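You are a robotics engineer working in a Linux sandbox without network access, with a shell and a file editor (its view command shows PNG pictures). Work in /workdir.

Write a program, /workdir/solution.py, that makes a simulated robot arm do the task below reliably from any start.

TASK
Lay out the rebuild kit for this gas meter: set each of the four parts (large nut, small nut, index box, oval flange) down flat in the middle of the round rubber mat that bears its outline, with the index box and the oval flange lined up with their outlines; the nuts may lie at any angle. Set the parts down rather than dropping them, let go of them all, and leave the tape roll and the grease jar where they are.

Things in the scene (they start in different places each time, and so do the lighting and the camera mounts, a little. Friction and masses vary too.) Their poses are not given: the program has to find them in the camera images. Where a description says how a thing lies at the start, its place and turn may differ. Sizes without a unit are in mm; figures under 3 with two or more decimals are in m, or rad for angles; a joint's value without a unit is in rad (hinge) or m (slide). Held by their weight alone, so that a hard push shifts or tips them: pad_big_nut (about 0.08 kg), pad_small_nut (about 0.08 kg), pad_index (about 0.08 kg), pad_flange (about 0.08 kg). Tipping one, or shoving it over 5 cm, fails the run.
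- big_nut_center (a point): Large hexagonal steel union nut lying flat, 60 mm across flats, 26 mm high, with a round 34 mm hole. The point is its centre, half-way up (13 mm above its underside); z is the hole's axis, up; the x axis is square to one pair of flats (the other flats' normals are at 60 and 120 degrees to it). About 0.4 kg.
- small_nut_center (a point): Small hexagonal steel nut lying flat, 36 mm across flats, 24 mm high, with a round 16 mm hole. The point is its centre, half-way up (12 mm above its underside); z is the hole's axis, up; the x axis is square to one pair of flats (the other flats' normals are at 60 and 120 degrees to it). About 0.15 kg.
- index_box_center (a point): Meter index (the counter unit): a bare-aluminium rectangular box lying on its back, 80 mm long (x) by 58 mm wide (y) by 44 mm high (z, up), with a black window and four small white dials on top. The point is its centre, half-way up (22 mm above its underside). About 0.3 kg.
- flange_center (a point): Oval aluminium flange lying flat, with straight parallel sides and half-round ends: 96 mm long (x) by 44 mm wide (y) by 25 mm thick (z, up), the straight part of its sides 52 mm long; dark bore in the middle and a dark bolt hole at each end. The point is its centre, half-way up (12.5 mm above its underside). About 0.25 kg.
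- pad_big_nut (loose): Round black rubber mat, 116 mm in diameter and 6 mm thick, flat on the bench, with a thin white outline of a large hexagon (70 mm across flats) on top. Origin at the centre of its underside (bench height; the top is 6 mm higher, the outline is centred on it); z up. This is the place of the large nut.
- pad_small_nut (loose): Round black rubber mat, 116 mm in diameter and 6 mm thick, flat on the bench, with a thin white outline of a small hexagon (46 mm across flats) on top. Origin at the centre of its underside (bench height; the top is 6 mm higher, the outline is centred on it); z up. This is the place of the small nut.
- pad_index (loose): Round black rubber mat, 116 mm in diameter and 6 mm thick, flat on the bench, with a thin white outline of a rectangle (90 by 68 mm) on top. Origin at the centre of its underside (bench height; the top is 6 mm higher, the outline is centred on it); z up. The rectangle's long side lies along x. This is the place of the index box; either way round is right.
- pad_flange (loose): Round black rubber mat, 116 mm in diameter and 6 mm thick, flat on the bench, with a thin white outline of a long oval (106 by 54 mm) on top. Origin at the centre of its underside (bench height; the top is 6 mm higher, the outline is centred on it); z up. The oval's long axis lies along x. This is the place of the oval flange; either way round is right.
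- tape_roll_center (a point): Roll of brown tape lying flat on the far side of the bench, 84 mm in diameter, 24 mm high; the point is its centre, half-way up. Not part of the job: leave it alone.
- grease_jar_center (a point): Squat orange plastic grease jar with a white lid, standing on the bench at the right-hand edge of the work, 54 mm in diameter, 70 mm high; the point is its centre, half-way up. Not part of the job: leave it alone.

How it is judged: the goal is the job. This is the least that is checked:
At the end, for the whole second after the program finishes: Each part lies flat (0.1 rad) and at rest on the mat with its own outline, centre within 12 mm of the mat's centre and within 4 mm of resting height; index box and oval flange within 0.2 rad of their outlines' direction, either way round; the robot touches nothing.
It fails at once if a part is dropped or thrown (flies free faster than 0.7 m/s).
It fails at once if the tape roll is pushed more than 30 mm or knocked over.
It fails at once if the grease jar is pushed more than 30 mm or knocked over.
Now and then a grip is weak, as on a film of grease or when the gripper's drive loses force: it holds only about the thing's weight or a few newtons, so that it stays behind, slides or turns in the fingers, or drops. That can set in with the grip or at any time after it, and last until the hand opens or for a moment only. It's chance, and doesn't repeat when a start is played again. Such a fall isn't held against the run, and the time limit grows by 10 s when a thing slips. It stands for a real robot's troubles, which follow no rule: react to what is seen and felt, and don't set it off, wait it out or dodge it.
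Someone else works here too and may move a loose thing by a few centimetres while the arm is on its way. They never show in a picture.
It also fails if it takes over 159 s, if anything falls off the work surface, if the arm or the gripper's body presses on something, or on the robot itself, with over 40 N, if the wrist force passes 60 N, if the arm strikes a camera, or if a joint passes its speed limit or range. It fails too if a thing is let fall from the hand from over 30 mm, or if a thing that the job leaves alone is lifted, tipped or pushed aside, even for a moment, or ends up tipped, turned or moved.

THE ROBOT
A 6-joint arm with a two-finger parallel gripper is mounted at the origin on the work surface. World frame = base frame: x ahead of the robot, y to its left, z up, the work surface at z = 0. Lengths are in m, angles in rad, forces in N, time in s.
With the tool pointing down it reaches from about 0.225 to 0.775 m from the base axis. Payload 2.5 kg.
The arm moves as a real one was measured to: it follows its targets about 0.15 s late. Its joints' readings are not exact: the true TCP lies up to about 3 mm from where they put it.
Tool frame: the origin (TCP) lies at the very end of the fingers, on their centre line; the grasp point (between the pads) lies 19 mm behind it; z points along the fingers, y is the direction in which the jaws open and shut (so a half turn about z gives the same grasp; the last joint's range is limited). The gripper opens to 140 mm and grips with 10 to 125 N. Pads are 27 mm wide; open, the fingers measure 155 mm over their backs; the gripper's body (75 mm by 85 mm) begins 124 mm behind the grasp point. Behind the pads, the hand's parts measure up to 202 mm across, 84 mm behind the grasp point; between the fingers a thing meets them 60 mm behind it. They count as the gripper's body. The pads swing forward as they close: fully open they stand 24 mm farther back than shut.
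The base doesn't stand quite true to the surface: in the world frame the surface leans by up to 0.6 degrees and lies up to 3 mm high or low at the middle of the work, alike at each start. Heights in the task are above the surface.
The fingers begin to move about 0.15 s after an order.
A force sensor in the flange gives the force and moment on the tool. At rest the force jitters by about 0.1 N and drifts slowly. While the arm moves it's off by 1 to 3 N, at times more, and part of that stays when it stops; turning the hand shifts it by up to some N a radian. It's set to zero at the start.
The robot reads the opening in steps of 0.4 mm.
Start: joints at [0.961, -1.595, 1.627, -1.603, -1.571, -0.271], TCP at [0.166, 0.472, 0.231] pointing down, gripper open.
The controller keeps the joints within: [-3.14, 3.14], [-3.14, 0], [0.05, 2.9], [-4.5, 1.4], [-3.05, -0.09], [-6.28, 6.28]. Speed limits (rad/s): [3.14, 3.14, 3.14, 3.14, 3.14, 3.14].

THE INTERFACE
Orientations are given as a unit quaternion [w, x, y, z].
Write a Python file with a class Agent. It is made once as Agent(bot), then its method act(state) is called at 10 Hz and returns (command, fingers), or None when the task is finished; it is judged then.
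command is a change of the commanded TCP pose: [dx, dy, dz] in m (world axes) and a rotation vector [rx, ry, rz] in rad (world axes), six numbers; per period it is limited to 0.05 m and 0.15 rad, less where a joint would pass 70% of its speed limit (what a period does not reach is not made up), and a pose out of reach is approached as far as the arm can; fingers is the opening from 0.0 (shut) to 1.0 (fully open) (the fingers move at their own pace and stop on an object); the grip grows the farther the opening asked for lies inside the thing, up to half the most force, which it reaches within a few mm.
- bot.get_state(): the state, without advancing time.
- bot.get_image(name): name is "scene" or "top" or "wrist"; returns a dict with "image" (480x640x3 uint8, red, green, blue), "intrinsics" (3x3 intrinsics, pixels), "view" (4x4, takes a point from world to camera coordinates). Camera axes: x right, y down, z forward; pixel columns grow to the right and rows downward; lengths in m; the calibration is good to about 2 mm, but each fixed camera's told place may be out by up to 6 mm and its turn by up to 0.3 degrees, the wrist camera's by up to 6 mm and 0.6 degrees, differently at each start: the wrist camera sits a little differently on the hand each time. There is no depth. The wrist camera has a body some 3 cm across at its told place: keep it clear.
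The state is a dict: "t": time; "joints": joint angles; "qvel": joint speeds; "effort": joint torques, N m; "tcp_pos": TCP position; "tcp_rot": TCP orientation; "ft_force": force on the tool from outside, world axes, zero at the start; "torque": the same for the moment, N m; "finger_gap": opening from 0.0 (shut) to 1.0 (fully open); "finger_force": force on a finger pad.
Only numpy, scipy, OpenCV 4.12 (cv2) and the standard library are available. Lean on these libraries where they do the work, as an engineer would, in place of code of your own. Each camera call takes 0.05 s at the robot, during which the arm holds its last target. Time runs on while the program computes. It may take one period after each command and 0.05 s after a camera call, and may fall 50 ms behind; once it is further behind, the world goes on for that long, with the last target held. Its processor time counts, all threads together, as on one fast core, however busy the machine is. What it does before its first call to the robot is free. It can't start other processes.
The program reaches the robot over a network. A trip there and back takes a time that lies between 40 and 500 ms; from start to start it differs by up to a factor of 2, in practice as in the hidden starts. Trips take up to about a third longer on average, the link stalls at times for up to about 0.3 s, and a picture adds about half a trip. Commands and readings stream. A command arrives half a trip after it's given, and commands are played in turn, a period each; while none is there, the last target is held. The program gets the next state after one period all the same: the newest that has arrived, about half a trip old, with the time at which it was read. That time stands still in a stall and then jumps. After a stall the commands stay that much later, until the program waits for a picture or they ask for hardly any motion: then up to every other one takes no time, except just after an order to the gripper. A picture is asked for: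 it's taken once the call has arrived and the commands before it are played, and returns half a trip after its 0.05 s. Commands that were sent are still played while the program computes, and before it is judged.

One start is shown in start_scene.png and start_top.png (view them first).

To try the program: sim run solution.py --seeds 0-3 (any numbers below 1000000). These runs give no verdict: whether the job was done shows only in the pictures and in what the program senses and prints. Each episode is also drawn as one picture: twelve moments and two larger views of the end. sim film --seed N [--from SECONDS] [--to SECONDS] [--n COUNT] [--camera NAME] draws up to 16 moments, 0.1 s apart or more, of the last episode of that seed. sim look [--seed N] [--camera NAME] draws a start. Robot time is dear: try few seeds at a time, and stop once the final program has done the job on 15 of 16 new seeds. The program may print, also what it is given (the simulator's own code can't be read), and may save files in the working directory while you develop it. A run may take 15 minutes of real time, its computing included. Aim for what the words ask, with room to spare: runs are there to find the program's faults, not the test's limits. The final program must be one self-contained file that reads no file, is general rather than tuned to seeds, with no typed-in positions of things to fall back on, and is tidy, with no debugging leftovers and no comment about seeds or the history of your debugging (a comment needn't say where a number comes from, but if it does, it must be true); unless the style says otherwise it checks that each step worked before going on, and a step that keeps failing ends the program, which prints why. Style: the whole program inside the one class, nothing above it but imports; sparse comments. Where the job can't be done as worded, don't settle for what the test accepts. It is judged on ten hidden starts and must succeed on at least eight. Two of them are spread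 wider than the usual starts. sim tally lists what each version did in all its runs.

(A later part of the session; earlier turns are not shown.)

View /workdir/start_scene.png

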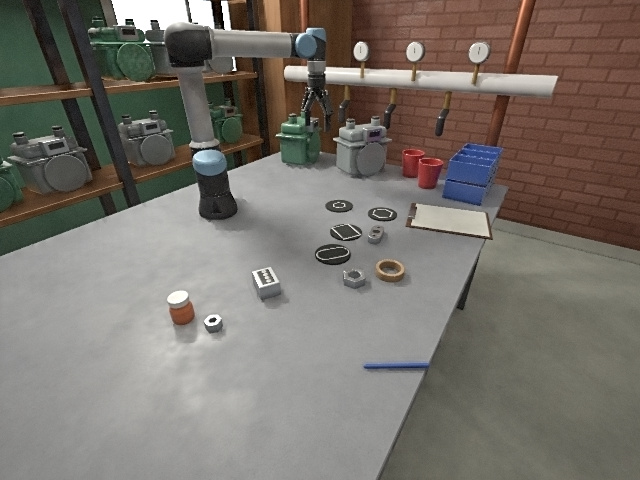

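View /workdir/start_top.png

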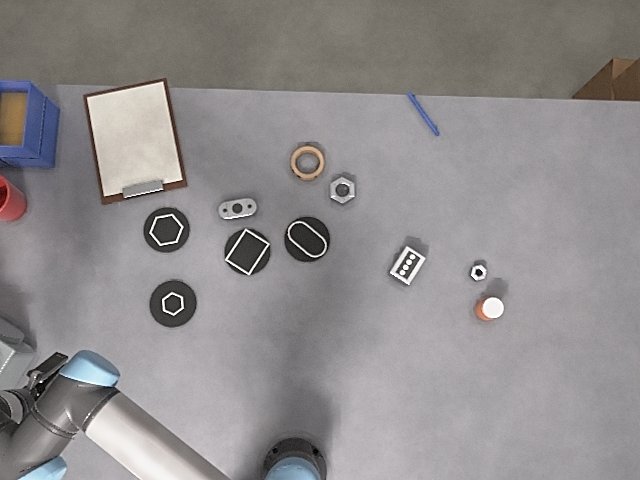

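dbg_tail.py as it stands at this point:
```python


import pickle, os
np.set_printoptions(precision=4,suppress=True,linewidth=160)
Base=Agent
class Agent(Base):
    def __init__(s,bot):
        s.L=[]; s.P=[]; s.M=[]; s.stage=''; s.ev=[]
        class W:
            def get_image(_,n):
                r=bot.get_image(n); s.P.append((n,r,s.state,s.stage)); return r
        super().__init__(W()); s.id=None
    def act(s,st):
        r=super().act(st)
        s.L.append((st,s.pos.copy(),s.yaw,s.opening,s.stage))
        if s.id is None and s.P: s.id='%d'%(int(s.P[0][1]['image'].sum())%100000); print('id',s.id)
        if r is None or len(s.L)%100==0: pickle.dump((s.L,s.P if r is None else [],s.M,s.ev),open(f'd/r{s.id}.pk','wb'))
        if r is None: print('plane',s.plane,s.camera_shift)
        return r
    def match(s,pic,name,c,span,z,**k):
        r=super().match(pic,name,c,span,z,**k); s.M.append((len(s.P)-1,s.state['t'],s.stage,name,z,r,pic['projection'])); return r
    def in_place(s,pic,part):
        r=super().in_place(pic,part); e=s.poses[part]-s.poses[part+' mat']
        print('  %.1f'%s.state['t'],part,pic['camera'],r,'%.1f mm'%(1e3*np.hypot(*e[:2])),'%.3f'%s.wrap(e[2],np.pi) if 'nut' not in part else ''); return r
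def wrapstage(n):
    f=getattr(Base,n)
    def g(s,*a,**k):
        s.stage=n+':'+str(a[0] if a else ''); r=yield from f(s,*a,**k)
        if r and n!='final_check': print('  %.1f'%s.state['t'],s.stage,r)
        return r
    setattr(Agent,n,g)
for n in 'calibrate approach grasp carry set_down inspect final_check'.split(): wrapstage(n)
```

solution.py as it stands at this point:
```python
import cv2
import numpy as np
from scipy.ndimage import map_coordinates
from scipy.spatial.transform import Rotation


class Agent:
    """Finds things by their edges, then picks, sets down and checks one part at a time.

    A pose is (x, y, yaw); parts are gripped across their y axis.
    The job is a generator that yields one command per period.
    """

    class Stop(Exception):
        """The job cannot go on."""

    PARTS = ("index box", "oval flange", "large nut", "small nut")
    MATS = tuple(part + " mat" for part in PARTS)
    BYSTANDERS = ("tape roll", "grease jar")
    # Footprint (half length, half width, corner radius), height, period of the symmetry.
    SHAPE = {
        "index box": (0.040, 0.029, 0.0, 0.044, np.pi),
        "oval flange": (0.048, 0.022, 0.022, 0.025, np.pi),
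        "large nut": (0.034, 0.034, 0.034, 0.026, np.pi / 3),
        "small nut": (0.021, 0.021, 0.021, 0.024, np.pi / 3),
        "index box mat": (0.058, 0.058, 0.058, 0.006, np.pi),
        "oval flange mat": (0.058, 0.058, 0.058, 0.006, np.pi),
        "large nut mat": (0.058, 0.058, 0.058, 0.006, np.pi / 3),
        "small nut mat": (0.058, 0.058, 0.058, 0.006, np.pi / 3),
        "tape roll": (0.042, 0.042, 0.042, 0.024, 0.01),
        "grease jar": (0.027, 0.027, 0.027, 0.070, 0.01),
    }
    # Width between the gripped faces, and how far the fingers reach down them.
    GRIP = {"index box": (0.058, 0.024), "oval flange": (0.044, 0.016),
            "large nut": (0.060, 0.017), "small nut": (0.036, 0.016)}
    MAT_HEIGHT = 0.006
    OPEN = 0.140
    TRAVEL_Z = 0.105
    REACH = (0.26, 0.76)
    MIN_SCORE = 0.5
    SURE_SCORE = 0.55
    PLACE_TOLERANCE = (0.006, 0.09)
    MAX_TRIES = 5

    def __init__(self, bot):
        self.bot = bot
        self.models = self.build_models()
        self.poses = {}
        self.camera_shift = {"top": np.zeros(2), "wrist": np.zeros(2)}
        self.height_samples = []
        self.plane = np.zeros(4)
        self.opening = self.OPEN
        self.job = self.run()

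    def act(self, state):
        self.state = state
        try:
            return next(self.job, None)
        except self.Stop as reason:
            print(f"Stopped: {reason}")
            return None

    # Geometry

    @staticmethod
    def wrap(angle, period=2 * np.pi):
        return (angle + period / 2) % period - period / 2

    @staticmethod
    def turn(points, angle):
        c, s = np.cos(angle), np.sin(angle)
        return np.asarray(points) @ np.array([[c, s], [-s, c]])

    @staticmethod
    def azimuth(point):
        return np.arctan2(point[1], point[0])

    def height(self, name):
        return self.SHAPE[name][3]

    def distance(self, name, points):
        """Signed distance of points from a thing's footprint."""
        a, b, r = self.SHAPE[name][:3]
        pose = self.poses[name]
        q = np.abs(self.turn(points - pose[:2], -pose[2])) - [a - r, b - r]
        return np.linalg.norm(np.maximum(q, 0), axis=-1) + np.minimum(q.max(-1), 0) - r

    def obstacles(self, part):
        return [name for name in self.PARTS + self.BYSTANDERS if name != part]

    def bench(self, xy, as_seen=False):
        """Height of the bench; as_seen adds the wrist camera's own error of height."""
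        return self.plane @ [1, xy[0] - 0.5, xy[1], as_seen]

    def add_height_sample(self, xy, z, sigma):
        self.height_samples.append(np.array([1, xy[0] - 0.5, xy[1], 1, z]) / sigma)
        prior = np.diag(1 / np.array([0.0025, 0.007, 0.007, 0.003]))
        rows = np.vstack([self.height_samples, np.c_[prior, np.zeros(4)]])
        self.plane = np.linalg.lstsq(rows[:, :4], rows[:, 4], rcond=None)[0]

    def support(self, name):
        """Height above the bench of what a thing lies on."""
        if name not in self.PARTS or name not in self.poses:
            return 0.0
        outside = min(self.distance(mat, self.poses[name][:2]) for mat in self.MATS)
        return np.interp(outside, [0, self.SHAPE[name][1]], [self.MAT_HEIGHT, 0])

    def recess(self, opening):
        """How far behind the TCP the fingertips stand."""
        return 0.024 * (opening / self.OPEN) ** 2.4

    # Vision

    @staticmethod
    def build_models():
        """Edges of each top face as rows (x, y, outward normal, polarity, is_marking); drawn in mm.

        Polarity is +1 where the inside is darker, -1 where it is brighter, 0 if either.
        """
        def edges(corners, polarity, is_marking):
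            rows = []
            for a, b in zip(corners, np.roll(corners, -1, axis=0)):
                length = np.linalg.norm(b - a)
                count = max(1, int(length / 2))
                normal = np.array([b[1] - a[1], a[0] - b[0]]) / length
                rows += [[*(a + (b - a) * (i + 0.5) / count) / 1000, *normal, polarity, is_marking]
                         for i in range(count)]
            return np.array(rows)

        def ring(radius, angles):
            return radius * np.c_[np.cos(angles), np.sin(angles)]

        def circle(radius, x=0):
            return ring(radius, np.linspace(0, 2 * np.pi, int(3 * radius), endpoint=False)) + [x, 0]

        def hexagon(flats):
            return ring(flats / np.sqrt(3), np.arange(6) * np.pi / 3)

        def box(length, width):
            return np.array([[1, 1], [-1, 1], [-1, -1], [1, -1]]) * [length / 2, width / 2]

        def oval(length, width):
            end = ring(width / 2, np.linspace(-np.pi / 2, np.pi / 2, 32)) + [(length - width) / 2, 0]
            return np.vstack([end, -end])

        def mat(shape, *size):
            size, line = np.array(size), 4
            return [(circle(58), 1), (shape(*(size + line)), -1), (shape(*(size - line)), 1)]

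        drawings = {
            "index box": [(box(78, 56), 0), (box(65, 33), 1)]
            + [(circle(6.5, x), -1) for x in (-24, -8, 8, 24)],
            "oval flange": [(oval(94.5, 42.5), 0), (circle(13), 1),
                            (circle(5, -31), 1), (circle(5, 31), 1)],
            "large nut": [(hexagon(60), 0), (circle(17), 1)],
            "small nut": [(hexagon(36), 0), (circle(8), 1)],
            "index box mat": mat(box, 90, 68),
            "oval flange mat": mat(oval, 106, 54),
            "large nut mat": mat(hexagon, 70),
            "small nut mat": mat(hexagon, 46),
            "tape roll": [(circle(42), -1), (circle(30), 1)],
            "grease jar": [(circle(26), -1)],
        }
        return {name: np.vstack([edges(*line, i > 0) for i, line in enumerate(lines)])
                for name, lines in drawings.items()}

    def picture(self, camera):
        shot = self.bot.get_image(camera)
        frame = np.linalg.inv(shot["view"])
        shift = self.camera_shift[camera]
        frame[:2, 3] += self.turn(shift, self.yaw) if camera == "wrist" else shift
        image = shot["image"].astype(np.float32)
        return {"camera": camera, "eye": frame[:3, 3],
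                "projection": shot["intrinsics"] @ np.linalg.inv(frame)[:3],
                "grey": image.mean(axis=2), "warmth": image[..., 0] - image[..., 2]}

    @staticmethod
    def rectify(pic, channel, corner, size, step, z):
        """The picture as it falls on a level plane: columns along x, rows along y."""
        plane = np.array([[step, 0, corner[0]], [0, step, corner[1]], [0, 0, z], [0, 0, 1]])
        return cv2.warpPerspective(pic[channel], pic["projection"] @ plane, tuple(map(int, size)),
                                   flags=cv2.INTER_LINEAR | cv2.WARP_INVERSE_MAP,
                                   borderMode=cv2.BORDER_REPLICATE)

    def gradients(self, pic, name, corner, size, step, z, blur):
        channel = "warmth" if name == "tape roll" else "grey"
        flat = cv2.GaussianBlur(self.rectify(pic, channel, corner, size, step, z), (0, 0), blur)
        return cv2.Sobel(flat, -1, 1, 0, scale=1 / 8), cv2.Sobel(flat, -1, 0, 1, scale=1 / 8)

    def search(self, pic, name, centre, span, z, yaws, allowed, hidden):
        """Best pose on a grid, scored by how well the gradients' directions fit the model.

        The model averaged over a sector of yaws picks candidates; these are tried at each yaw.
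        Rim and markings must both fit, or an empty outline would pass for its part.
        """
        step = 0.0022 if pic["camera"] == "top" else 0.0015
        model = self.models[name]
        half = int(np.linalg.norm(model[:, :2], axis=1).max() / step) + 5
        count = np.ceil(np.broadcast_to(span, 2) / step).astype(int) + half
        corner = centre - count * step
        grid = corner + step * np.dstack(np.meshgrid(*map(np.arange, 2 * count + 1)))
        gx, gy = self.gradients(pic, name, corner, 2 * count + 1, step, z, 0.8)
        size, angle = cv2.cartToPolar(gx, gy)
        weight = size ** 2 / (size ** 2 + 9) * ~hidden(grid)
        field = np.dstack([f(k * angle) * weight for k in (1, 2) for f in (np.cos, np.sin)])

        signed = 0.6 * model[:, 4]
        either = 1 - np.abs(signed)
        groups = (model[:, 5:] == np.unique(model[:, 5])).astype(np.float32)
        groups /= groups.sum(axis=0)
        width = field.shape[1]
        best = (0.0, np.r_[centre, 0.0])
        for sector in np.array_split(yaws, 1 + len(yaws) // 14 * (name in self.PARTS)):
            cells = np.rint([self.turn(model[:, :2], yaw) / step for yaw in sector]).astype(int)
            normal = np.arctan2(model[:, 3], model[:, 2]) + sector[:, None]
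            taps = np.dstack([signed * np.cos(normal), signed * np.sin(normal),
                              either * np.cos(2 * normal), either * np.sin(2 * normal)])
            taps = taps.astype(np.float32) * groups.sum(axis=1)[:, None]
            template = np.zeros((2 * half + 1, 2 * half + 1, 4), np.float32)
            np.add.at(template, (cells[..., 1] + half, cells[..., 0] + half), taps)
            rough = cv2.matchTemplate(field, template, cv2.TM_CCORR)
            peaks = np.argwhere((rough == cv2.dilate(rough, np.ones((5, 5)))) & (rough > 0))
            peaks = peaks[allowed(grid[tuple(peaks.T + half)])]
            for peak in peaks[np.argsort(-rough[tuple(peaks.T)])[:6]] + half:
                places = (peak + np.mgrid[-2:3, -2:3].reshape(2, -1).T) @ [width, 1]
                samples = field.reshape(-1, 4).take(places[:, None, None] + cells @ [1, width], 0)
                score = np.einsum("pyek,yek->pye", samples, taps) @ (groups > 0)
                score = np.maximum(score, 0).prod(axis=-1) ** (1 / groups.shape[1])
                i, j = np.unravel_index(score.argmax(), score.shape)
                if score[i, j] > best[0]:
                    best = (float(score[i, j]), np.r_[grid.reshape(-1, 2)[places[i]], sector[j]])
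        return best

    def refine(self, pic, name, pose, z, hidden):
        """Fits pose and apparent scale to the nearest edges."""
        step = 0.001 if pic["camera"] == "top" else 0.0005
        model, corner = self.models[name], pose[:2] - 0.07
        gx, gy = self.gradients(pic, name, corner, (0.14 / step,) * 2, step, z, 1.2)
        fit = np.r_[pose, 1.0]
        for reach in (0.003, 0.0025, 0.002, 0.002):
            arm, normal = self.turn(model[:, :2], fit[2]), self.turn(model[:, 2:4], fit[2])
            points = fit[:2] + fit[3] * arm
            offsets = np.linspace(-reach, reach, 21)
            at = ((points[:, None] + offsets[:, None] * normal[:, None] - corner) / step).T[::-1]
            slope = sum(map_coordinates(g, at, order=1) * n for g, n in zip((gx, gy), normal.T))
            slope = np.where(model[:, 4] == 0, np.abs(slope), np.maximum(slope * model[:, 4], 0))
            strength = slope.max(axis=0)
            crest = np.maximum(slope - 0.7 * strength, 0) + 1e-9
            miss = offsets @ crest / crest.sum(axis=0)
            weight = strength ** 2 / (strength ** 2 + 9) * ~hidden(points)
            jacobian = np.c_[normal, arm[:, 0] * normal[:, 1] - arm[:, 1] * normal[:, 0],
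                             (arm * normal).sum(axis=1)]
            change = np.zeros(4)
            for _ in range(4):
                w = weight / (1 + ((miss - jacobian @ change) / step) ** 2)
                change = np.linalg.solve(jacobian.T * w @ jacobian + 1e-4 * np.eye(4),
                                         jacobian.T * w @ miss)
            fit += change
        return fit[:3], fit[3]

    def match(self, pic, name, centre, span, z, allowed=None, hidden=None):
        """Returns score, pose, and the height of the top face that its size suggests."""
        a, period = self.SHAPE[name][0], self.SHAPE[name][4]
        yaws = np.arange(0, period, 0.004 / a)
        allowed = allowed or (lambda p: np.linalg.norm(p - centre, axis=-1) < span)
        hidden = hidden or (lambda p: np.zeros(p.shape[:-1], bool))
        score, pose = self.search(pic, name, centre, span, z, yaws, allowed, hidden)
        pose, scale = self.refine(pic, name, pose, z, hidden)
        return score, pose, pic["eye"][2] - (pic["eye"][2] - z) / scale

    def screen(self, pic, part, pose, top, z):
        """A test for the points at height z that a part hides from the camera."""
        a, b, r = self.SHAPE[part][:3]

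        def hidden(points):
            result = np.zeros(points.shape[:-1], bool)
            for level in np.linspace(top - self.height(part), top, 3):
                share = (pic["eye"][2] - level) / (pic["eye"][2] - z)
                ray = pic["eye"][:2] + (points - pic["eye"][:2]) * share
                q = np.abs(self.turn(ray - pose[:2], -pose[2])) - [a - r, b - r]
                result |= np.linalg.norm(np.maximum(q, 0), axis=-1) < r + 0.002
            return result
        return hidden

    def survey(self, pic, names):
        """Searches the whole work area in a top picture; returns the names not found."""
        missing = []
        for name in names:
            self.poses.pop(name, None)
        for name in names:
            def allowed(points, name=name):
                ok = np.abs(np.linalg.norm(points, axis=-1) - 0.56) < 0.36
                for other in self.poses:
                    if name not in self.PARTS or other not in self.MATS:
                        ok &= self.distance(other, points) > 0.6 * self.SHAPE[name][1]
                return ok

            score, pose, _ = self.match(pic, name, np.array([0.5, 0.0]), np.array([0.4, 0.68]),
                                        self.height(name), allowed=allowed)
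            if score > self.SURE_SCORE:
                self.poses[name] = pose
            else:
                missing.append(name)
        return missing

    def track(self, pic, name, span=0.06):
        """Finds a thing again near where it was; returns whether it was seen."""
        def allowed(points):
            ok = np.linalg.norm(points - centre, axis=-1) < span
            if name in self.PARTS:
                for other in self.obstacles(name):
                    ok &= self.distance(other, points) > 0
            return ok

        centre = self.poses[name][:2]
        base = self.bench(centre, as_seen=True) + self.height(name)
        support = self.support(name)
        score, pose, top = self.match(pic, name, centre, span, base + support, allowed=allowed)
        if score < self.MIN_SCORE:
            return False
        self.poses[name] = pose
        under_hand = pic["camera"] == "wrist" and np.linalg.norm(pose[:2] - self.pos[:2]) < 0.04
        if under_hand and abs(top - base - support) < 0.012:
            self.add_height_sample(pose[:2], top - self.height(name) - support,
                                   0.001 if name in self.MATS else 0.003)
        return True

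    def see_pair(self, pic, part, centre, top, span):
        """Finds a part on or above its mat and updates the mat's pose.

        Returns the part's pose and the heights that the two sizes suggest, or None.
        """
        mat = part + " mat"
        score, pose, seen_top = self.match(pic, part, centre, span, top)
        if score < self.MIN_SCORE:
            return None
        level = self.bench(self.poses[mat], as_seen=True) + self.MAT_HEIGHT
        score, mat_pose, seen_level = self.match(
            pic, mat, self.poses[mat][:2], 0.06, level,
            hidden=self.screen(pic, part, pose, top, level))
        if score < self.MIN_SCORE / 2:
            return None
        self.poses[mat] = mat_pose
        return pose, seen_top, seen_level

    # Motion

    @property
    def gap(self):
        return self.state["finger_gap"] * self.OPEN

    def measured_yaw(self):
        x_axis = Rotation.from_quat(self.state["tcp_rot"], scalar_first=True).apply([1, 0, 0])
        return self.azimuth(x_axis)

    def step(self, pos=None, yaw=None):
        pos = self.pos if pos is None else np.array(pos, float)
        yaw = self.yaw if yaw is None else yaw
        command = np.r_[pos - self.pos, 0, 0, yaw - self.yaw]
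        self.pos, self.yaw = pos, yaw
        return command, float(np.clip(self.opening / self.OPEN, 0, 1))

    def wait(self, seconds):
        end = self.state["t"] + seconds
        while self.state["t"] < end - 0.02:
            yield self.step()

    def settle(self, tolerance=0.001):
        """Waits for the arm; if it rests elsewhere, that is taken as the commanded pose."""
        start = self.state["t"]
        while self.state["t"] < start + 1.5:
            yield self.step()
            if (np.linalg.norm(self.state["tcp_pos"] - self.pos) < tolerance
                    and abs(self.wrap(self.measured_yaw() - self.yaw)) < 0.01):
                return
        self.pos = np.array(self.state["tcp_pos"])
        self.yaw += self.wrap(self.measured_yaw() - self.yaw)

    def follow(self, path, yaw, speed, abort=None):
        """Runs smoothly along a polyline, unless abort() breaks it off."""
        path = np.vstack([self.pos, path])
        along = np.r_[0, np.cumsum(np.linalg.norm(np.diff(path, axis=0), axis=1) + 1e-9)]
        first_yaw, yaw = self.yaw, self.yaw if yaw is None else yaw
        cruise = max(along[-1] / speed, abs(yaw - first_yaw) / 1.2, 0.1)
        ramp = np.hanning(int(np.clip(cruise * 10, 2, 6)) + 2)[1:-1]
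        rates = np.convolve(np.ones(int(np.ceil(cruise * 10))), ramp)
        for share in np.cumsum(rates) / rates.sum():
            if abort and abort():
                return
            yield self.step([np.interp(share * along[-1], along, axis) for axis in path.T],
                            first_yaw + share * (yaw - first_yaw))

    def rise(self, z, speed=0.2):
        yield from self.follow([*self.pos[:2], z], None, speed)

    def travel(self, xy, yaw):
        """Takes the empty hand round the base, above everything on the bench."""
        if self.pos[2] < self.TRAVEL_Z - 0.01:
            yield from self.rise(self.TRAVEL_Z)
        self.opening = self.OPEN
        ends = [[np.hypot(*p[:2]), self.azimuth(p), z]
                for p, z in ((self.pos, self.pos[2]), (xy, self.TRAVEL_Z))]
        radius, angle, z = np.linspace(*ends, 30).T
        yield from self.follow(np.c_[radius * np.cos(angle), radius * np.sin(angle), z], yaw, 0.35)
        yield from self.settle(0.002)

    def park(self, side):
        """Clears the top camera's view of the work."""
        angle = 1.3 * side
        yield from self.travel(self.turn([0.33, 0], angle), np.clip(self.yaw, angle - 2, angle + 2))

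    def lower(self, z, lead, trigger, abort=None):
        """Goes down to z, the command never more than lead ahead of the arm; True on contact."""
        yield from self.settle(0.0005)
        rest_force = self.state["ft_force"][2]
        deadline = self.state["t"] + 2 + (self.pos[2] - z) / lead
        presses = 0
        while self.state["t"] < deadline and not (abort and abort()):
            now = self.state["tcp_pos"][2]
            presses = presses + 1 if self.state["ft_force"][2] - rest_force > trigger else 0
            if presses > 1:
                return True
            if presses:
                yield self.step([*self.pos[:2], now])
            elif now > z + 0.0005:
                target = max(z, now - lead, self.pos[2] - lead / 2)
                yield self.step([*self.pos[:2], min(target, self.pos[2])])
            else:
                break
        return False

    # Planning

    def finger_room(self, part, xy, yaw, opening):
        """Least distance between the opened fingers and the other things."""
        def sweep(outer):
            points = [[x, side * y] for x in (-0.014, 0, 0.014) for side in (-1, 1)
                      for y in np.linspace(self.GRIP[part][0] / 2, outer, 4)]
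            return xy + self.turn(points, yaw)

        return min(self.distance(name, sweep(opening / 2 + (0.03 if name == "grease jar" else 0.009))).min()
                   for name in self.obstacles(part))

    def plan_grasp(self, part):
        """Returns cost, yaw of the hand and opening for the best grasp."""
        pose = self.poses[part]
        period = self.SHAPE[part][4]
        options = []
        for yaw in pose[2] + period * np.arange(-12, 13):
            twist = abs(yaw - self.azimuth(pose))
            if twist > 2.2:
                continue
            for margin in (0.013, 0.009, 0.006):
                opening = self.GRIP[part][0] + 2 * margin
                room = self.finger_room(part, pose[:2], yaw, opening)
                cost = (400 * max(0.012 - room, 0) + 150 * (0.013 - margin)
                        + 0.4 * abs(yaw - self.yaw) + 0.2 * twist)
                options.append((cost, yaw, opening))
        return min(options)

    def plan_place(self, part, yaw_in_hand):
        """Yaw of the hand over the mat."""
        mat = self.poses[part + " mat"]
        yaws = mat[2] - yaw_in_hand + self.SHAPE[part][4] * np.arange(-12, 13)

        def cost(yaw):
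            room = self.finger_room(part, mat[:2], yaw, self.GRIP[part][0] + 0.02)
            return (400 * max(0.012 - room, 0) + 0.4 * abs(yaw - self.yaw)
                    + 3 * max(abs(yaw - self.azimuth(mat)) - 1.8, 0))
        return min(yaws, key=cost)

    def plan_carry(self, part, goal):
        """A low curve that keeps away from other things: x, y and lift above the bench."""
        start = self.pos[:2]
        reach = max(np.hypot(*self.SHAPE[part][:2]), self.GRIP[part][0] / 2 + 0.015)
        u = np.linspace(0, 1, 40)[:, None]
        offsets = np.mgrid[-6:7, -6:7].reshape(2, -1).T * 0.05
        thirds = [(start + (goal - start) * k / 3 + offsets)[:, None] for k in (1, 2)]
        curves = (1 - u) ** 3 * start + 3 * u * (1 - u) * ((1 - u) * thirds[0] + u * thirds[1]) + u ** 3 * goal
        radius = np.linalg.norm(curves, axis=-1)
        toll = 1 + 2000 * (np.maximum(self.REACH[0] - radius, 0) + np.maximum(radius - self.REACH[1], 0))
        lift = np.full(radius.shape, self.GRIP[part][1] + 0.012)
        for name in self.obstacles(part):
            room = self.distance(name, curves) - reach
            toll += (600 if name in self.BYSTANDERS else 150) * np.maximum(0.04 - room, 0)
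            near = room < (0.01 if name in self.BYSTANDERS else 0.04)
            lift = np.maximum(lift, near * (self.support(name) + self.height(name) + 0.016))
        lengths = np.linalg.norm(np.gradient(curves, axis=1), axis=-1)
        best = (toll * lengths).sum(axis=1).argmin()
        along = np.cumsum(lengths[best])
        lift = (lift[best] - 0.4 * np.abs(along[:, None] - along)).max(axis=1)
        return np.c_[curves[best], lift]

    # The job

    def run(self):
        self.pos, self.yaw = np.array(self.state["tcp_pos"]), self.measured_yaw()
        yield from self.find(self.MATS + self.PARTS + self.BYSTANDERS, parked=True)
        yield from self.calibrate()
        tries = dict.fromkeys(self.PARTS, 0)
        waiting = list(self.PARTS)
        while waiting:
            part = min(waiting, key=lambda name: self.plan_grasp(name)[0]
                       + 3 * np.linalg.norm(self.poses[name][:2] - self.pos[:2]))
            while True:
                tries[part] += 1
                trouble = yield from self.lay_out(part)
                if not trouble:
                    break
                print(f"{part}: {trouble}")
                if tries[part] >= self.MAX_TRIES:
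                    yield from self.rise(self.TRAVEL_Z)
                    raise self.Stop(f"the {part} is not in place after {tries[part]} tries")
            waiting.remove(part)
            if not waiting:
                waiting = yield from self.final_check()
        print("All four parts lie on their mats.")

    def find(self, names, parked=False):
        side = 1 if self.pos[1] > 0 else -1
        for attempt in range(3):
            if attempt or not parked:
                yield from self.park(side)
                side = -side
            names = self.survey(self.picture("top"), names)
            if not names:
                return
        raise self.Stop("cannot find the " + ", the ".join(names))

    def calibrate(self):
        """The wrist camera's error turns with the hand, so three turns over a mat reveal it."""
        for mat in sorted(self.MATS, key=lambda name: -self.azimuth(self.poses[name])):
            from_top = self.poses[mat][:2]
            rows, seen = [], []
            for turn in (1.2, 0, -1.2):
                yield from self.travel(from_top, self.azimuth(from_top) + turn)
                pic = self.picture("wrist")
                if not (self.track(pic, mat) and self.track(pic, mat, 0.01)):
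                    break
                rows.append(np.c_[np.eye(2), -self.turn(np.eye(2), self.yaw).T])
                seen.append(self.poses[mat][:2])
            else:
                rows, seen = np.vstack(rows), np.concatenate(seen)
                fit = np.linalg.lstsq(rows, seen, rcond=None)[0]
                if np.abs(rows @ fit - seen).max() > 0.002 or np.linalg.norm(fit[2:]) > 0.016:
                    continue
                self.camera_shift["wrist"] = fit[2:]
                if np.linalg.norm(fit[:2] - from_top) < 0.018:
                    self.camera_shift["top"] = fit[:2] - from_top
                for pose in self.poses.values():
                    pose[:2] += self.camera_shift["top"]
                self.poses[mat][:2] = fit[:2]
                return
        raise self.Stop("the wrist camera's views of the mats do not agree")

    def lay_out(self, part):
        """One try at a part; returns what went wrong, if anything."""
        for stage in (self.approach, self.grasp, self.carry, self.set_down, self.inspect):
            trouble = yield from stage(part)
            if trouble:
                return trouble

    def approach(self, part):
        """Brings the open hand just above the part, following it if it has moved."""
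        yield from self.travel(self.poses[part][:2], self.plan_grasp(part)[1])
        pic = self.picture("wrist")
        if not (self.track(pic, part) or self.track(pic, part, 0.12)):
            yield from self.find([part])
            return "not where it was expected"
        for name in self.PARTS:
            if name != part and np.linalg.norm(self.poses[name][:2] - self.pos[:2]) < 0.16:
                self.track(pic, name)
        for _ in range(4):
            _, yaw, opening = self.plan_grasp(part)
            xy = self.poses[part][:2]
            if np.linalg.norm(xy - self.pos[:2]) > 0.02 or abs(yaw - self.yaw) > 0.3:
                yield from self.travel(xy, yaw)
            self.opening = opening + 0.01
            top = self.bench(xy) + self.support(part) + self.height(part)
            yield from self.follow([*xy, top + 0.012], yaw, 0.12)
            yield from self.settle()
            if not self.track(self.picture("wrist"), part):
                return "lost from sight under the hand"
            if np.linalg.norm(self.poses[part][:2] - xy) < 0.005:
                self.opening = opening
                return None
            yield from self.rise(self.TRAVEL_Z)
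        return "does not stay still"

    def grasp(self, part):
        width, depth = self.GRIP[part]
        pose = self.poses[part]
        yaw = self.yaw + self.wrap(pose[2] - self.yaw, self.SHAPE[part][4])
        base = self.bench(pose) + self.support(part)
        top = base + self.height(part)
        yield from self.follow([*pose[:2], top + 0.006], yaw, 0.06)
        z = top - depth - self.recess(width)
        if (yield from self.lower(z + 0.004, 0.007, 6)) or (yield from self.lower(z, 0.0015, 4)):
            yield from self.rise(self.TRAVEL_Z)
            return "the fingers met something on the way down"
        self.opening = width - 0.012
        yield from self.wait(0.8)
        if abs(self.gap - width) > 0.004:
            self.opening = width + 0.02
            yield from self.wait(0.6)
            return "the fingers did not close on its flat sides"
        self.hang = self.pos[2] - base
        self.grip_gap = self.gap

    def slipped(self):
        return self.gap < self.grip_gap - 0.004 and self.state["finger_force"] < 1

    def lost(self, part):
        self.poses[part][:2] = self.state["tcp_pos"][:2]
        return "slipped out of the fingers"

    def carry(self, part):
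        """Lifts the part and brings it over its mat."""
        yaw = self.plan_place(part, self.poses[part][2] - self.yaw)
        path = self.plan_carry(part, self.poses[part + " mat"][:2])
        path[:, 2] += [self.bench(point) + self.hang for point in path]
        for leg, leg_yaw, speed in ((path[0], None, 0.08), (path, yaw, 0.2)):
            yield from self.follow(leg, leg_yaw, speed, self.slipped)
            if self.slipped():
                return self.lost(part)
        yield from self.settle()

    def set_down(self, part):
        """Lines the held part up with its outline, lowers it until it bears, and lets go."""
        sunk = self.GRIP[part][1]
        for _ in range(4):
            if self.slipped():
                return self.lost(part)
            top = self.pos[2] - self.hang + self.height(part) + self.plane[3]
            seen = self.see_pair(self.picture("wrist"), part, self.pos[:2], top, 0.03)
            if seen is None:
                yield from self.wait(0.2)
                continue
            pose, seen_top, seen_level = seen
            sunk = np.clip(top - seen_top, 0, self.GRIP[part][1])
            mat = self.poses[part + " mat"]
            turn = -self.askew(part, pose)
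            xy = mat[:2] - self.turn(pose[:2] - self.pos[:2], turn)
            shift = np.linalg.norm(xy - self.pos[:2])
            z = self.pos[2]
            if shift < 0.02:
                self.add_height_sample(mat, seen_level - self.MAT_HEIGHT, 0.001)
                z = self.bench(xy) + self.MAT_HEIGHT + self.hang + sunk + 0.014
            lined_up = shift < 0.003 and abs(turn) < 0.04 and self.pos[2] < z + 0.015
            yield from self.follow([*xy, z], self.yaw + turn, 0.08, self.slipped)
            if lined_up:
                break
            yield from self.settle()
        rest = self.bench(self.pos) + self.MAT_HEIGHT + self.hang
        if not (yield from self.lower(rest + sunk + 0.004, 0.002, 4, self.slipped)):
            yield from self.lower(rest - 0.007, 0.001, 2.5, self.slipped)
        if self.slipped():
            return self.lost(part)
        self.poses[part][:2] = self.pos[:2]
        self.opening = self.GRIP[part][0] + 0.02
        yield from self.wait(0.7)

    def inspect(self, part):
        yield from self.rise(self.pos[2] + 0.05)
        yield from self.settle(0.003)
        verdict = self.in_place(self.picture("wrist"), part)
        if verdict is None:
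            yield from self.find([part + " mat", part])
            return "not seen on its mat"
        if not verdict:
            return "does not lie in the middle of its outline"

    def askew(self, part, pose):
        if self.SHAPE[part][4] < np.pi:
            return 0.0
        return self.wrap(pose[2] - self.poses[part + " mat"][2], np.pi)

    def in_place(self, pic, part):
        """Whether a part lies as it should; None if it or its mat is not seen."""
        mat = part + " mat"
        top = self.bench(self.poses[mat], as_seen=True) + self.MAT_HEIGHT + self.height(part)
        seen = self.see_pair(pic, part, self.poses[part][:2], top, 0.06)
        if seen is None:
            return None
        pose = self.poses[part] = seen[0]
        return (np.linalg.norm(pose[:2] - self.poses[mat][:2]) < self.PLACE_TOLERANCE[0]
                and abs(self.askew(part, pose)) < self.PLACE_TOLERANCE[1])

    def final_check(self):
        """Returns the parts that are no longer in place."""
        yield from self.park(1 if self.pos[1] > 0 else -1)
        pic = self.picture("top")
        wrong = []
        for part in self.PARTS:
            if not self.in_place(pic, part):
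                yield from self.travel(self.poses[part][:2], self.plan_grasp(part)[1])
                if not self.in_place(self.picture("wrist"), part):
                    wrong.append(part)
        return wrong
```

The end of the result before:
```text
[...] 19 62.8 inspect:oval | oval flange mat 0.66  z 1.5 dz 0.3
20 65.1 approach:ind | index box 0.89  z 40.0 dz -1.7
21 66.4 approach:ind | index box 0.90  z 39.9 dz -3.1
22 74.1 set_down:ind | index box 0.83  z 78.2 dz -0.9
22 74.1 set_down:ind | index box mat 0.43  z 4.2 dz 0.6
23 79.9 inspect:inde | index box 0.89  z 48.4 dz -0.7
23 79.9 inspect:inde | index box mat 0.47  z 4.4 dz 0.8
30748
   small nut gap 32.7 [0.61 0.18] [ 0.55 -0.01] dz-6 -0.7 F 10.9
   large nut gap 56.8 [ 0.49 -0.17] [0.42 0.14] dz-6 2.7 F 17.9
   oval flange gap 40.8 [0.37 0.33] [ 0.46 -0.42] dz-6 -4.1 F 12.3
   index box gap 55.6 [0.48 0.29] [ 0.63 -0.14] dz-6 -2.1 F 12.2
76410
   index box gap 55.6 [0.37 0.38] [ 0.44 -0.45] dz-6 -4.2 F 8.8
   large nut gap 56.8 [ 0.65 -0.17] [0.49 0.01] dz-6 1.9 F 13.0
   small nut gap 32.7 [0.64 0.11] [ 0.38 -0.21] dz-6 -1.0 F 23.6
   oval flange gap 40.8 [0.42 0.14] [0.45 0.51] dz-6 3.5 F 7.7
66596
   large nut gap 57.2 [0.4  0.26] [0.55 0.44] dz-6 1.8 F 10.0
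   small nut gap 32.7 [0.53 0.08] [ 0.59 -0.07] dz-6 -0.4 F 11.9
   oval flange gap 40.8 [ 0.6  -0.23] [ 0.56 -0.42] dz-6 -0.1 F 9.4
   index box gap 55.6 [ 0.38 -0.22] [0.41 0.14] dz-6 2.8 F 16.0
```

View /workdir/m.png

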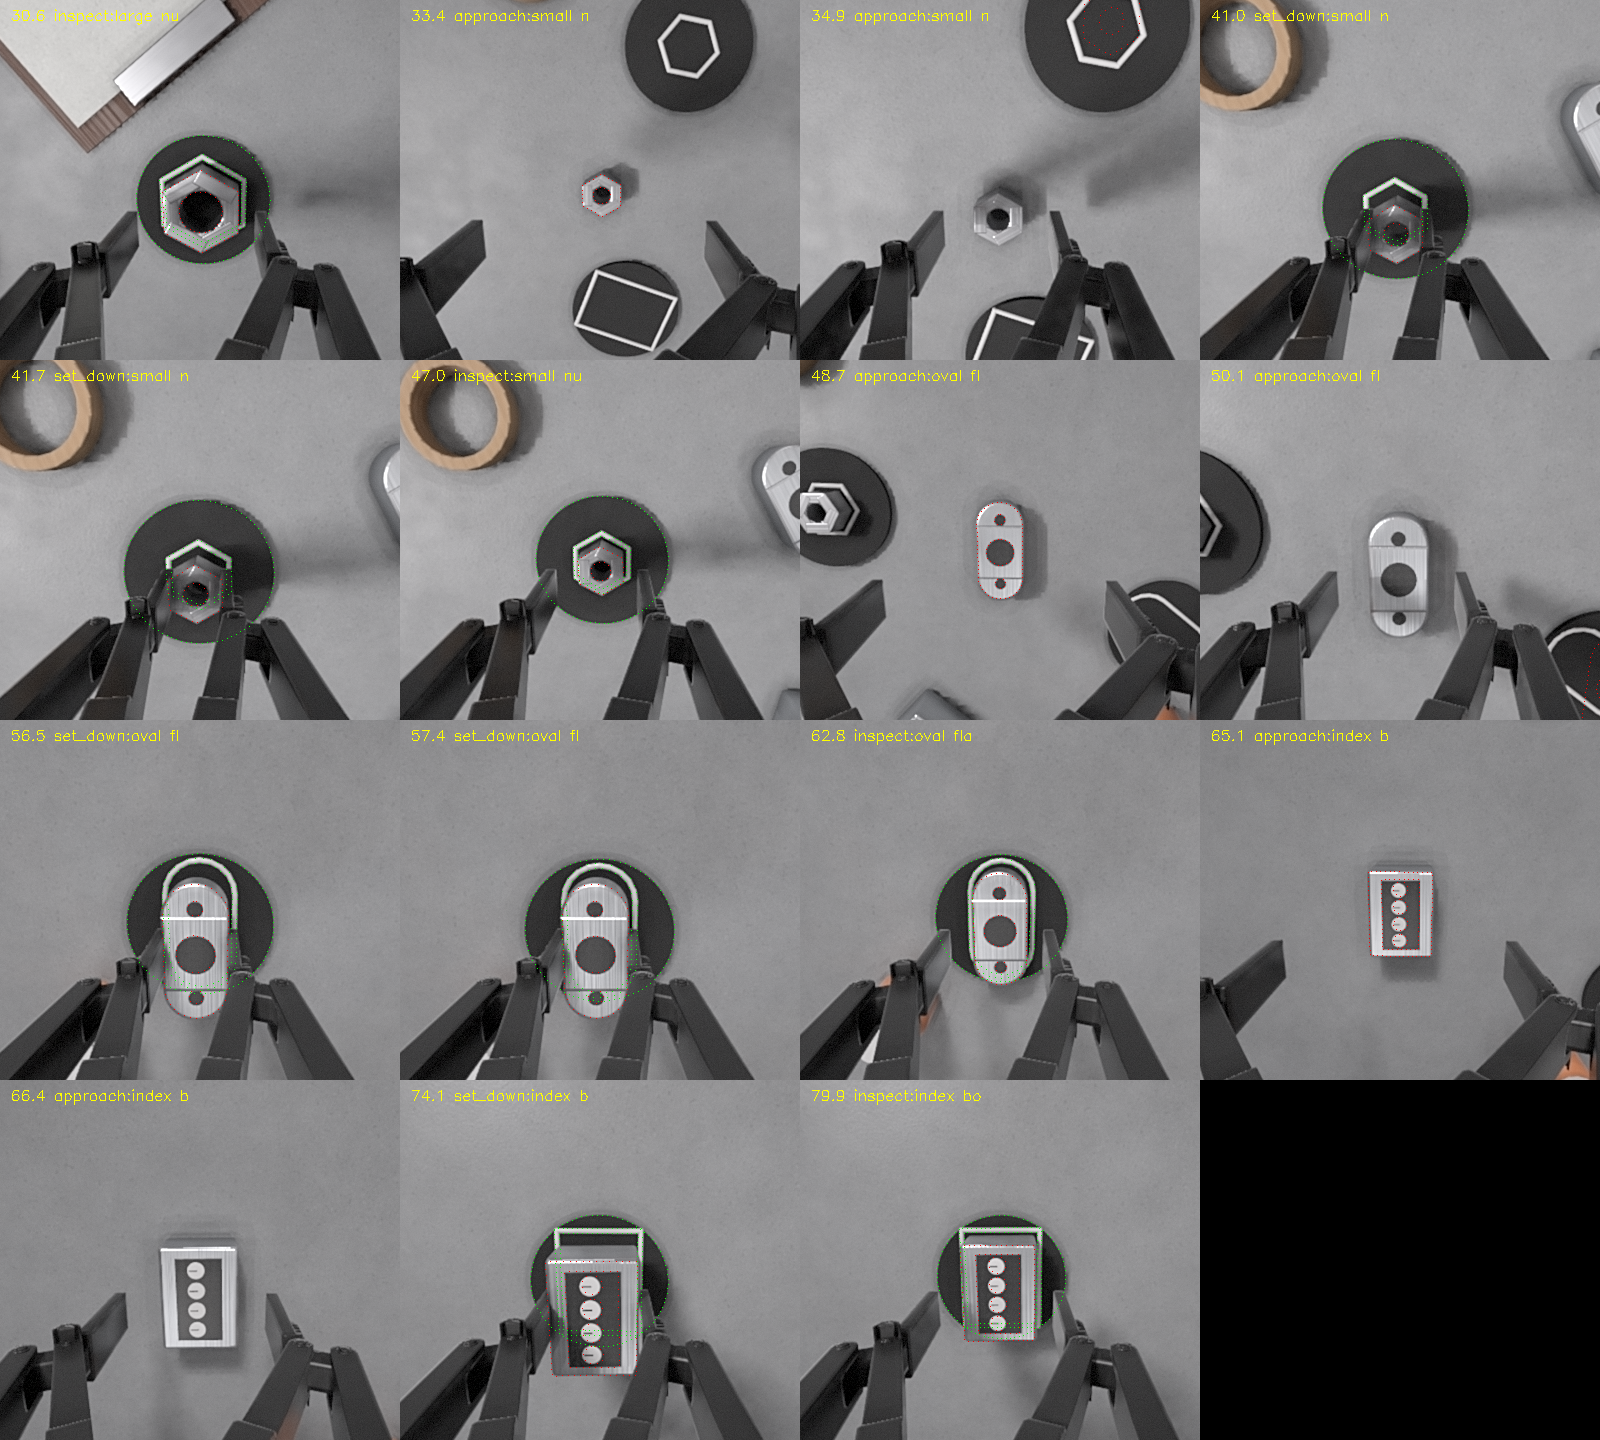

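```bash
cd /workdir; python3 - <<'E'
s=open('solution.py').read()
def rep(a,b):
    global s
    assert s.count(a)==1,(a,s.count(a)); s=s.replace(a,b)
def block(a,b,new):
    global s
    i=s.index(a); j=s.index(b,i); s=s[:i]+new+s[j:]
block('            "index box": [(box(78','            "index box mat": mat(','''            "index box": [(box(77.3, 55.5), 0), (box(64.3, 32.6), 1)]
            + [(circle(6.5, x), -1) for x in 15.8 * (np.arange(4) - 1.5)],
            "oval flange": [(oval(93.7, 42.2), 0), (circle(13), 1),
                            (circle(5, -30.8), 1), (circle(5, 30.8), 1)],
            "large nut": [(hexagon(59.5), 0), (circle(17), 1)],
            "small nut": [(hexagon(35.7), 0), (circle(8), 1)],
''')
rep("-1 where it is brighter, 0 if either.\n","-1 where it is brighter, 0 if either.\n        The parts' top faces look slightly smaller than their overall sizes.\n")
block("    def see_pair(","    # Motion",'''    def track_mat(self, pic, part, pose, top):
        """Finds a part's mat again while the part hides some of it."""
        mat = part + " mat"
        centre = self.poses[mat][:2]
        level = self.bench(centre, as_seen=True) + self.MAT_HEIGHT
        score, pose, seen_level = self.match(pic, mat, centre, 0.06, level,
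                                             hidden=self.screen(pic, part, pose, top, level))
        if score < self.HALF_HIDDEN_SCORE:
            return False
        self.poses[mat] = pose
        if self.under_hand(pic, pose):
            self.add_height_sample(pose, seen_level - self.MAT_HEIGHT, 0.001)
        return True

    def under_hand(self, pic, pose):
        return pic["camera"] == "wrist" and np.linalg.norm(pose[:2] - self.pos[:2]) < 0.025

''')
rep('''        under_hand = pic["camera"] == "wrist" and np.linalg.norm(pose[:2] - self.pos[:2]) < 0.04
        if under_hand and abs''','''        if self.under_hand(pic, pose) and abs''')
rep("    MIN_SCORE = 0.5\n","    HALF_HIDDEN_SCORE = 0.3\n    MIN_SCORE = 0.5\n")
rep("key=lambda name: -self.azimuth(self.poses[name])):","key=lambda name: abs(self.azimuth(self.poses[name]))):")
rep('''        for name in self.PARTS:
            if name != part and np.linalg.norm(self.poses[name][:2] - self.pos[:2]) < 0.16:
                self.track(pic, name)
''','''        for name in self.obstacles(part):
            if np.linalg.norm(self.poses[name][:2] - self.pos[:2]) < 0.16:
                self.track(pic, name, 0.06 if name in self.PARTS else 0.02)
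''')
block("        if (yield from self.lower(z + 0.004","    def slipped(",'''        if (yield from self.lower(z + 0.004, 0.007, 6)):
            yield from self.rise(self.TRAVEL_Z)
            return "the fingers met something on the way down"
        if (yield from self.lower(z, 0.0015, 4)):
            swing = self.recess(self.opening) - self.recess(width)
            yield from self.rise(self.pos[2] + swing + 0.001)
        self.opening = width - 0.012
        yield from self.wait(0.8)
        # Under full force the opening reads about 3 mm less than the part is wide.
        if not -0.0065 < self.gap - width < 0.002:
            self.opening = width + 0.02
            yield from self.wait(0.6)
            return "the fingers did not close on its flat sides"
        self.hang = self.pos[2] - base
        self.yaw_in_hand = pose[2] - self.yaw
        self.grip_gap = self.gap

''')
block("    def carry(","    def inspect(",'''    def carry_to(self, part, xy, yaw):
        path = self.plan_carry(part, xy)
        path[:, 2] += [self.bench(point) + self.hang for point in path]
        yield from self.follow(path[0], None, 0.08, self.slipped)
        yield from self.follow(path, yaw, 0.2, self.slipped)
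        if not self.slipped():
            yield from self.settle()

    def carry(self, part):
        yield from self.carry_to(part, self.poses[part + " mat"][:2], self.plan_place(part))
        if self.slipped():
            return self.lost(part)

    def line_up(self, part):
        """Brings the held part over its outline by sight, noting how far it has sunk in the grip."""
        depth = self.GRIP[part][1]
        for attempt in range(5):
            pic = self.picture("wrist")
            top = self.pos[2] - self.hang + self.height(part) + self.plane[3]
            score, pose, seen_top = self.match(pic, part, self.pos[:2], 0.03, top)
            self.sunk = np.clip(top - seen_top, 0, depth)
            if score < self.MIN_SCORE:
                pose, self.sunk = np.r_[self.pos[:2], self.yaw + self.yaw_in_hand], depth
            mat_seen = self.track_mat(pic, part, pose, top)
            turn = -self.askew(part, pose)
            xy = self.poses[part + " mat"][:2] - self.turn(pose[:2] - self.pos[:2], turn)
            shift = np.linalg.norm(xy - self.pos[:2])
            if not mat_seen and attempt == 0:
                # The camera sees best what lies ahead of the fingers.
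                yield from self.carry_to(part, xy - self.turn([0.06, 0], self.yaw), self.yaw)
            elif shift > 0.02 or abs(turn) > 0.3:
                yield from self.carry_to(part, xy, self.yaw + turn)
            else:
                z = self.bench(xy) + self.MAT_HEIGHT + self.hang + self.sunk + 0.014
                lined_up = shift < 0.003 and abs(turn) < 0.04 and self.pos[2] < z + 0.015
                yield from self.follow([*xy, z], self.yaw + turn, 0.08, self.slipped)
                yield from self.settle()
                if lined_up:
                    break
            if self.slipped():
                return self.lost(part)

    def set_down(self, part):
        """Lowers the part until it bears on the mat, and lets go."""
        rest = self.bench(self.pos) + self.MAT_HEIGHT + self.hang
        if not (yield from self.lower(rest + self.sunk + 0.005, 0.002, 4, self.slipped)):
            yield from self.lower(rest - 0.012, 0.001, 2.5, self.slipped)
        if self.slipped():
            return self.lost(part)
        self.poses[part][:2] = self.pos[:2]
        self.opening = self.GRIP[part][0] + 0.02
        yield from self.wait(0.7)
        if self.state["finger_force"] > 1:
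            yield from self.wait(1.0)
        if self.state["finger_force"] > 1:
            raise self.Stop(f"the fingers do not let go of the {part}")

''')
rep("self.approach, self.grasp, self.carry, self.set_down, self.inspect):","self.approach, self.grasp, self.carry, self.line_up, self.set_down,\n                      self.inspect):")
rep("def plan_place(self, part, yaw_in_hand):","def plan_place(self, part):")
rep("mat[2] - yaw_in_hand","mat[2] - self.yaw_in_hand")
rep('''        seen = self.see_pair(pic, part, self.poses[part][:2], top, 0.06)
        if seen is None:
            return None
        pose = self.poses[part] = seen[0]
''','''        score, pose, _ = self.match(pic, part, self.poses[part][:2], 0.06, top)
        if score < self.MIN_SCORE or not self.track_mat(pic, part, pose, top):
            return None
        self.poses[part] = pose
''')
rep('''        return min(self.distance(name, sweep(opening / 2 + (0.03 if name == "grease jar" else 0.009))).min()
                   for name in self.obstacles(part))''','''        # Only the jar is tall enough to meet the links that stand out above the pads.
        backs = {name: 0.03 if name == "grease jar" else 0.009 for name in self.obstacles(part)}
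        return min(self.distance(name, sweep(opening / 2 + back)).min()
                   for name, back in backs.items())''')
rep('''        curves = (1 - u) ** 3 * start + 3 * u * (1 - u) * ((1 - u) * thirds[0] + u * thirds[1]) + u ** 3 * goal
''','''        curves = ((1 - u) ** 3 * start + 3 * u * (1 - u) ** 2 * thirds[0]
                  + 3 * u ** 2 * (1 - u) * thirds[1] + u ** 3 * goal)
''')
rep("        toll = 1 + 2000 * (np.maximum(self.REACH[0] - radius, 0) + np.maximum(radius - self.REACH[1], 0))","        toll = 1 + 2000 * np.abs(radius - np.clip(radius, *self.REACH))")
open('solution.py','w').write(s)
t=open('dbg_tail.py').read().replace("carry set_down","carry line_up set_down").replace("name,z,r,pic","name,z,(r[0],r[1].copy(),r[2]),pic")
open('dbg_tail.py','w').write(t)
E
cat > inj.py <<'E'

_c=Agent.carry
def _inj(s,part):
    k=s.PARTS.index(part)
    if not hasattr(s,'did%d'%k):
        setattr(s,'did%d'%k,1)
        y=s.plan_place(part); s.poses[part+' mat']=s.poses[part+' mat']+np.r_[s.turn([[.045,0],[.04,.015],[0,-.04],[.045,0]][k],y),0.3]
    return (yield from _c(s,part))
Agent.carry=_inj
E
cat solution.py dbg_tail.py inj.py > dbg.py; sim run dbg.py --seeds 5
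```

```text
seed 5: ran (87.93 s, 2.7 s of it while the program computed)
  peaks (forces smoothed over 0.04 s; joint_speed as a share of its limit): {'wrist_N': 9.92, 'joint_speed': 0.44}
  printed:
    id 68409
      24.0 small nut wrist True 0.7 mm 
      44.9 large nut wrist True 0.7 mm 
      65.4 index box wrist True 0.2 mm 0.001
      82.9 oval flange wrist True 0.4 mm 0.001
      86.3 index box top True 0.6 mm -0.011
      86.3 oval flange top True 0.8 mm 0.011
      86.3 large nut top True 1.1 mm 
      86.3 small nut top True 0.8 mm 
    All four parts lie on their mats.
    plane [-0.001  -0.0064  0.0063 -0.0014] {'top': array([-0.0024,  0.0004]), 'wrist': array([-0.0039,  0.0012])}
seed 5 drawn, picture: /workdir/pics/film_7_5.png
1 run
```

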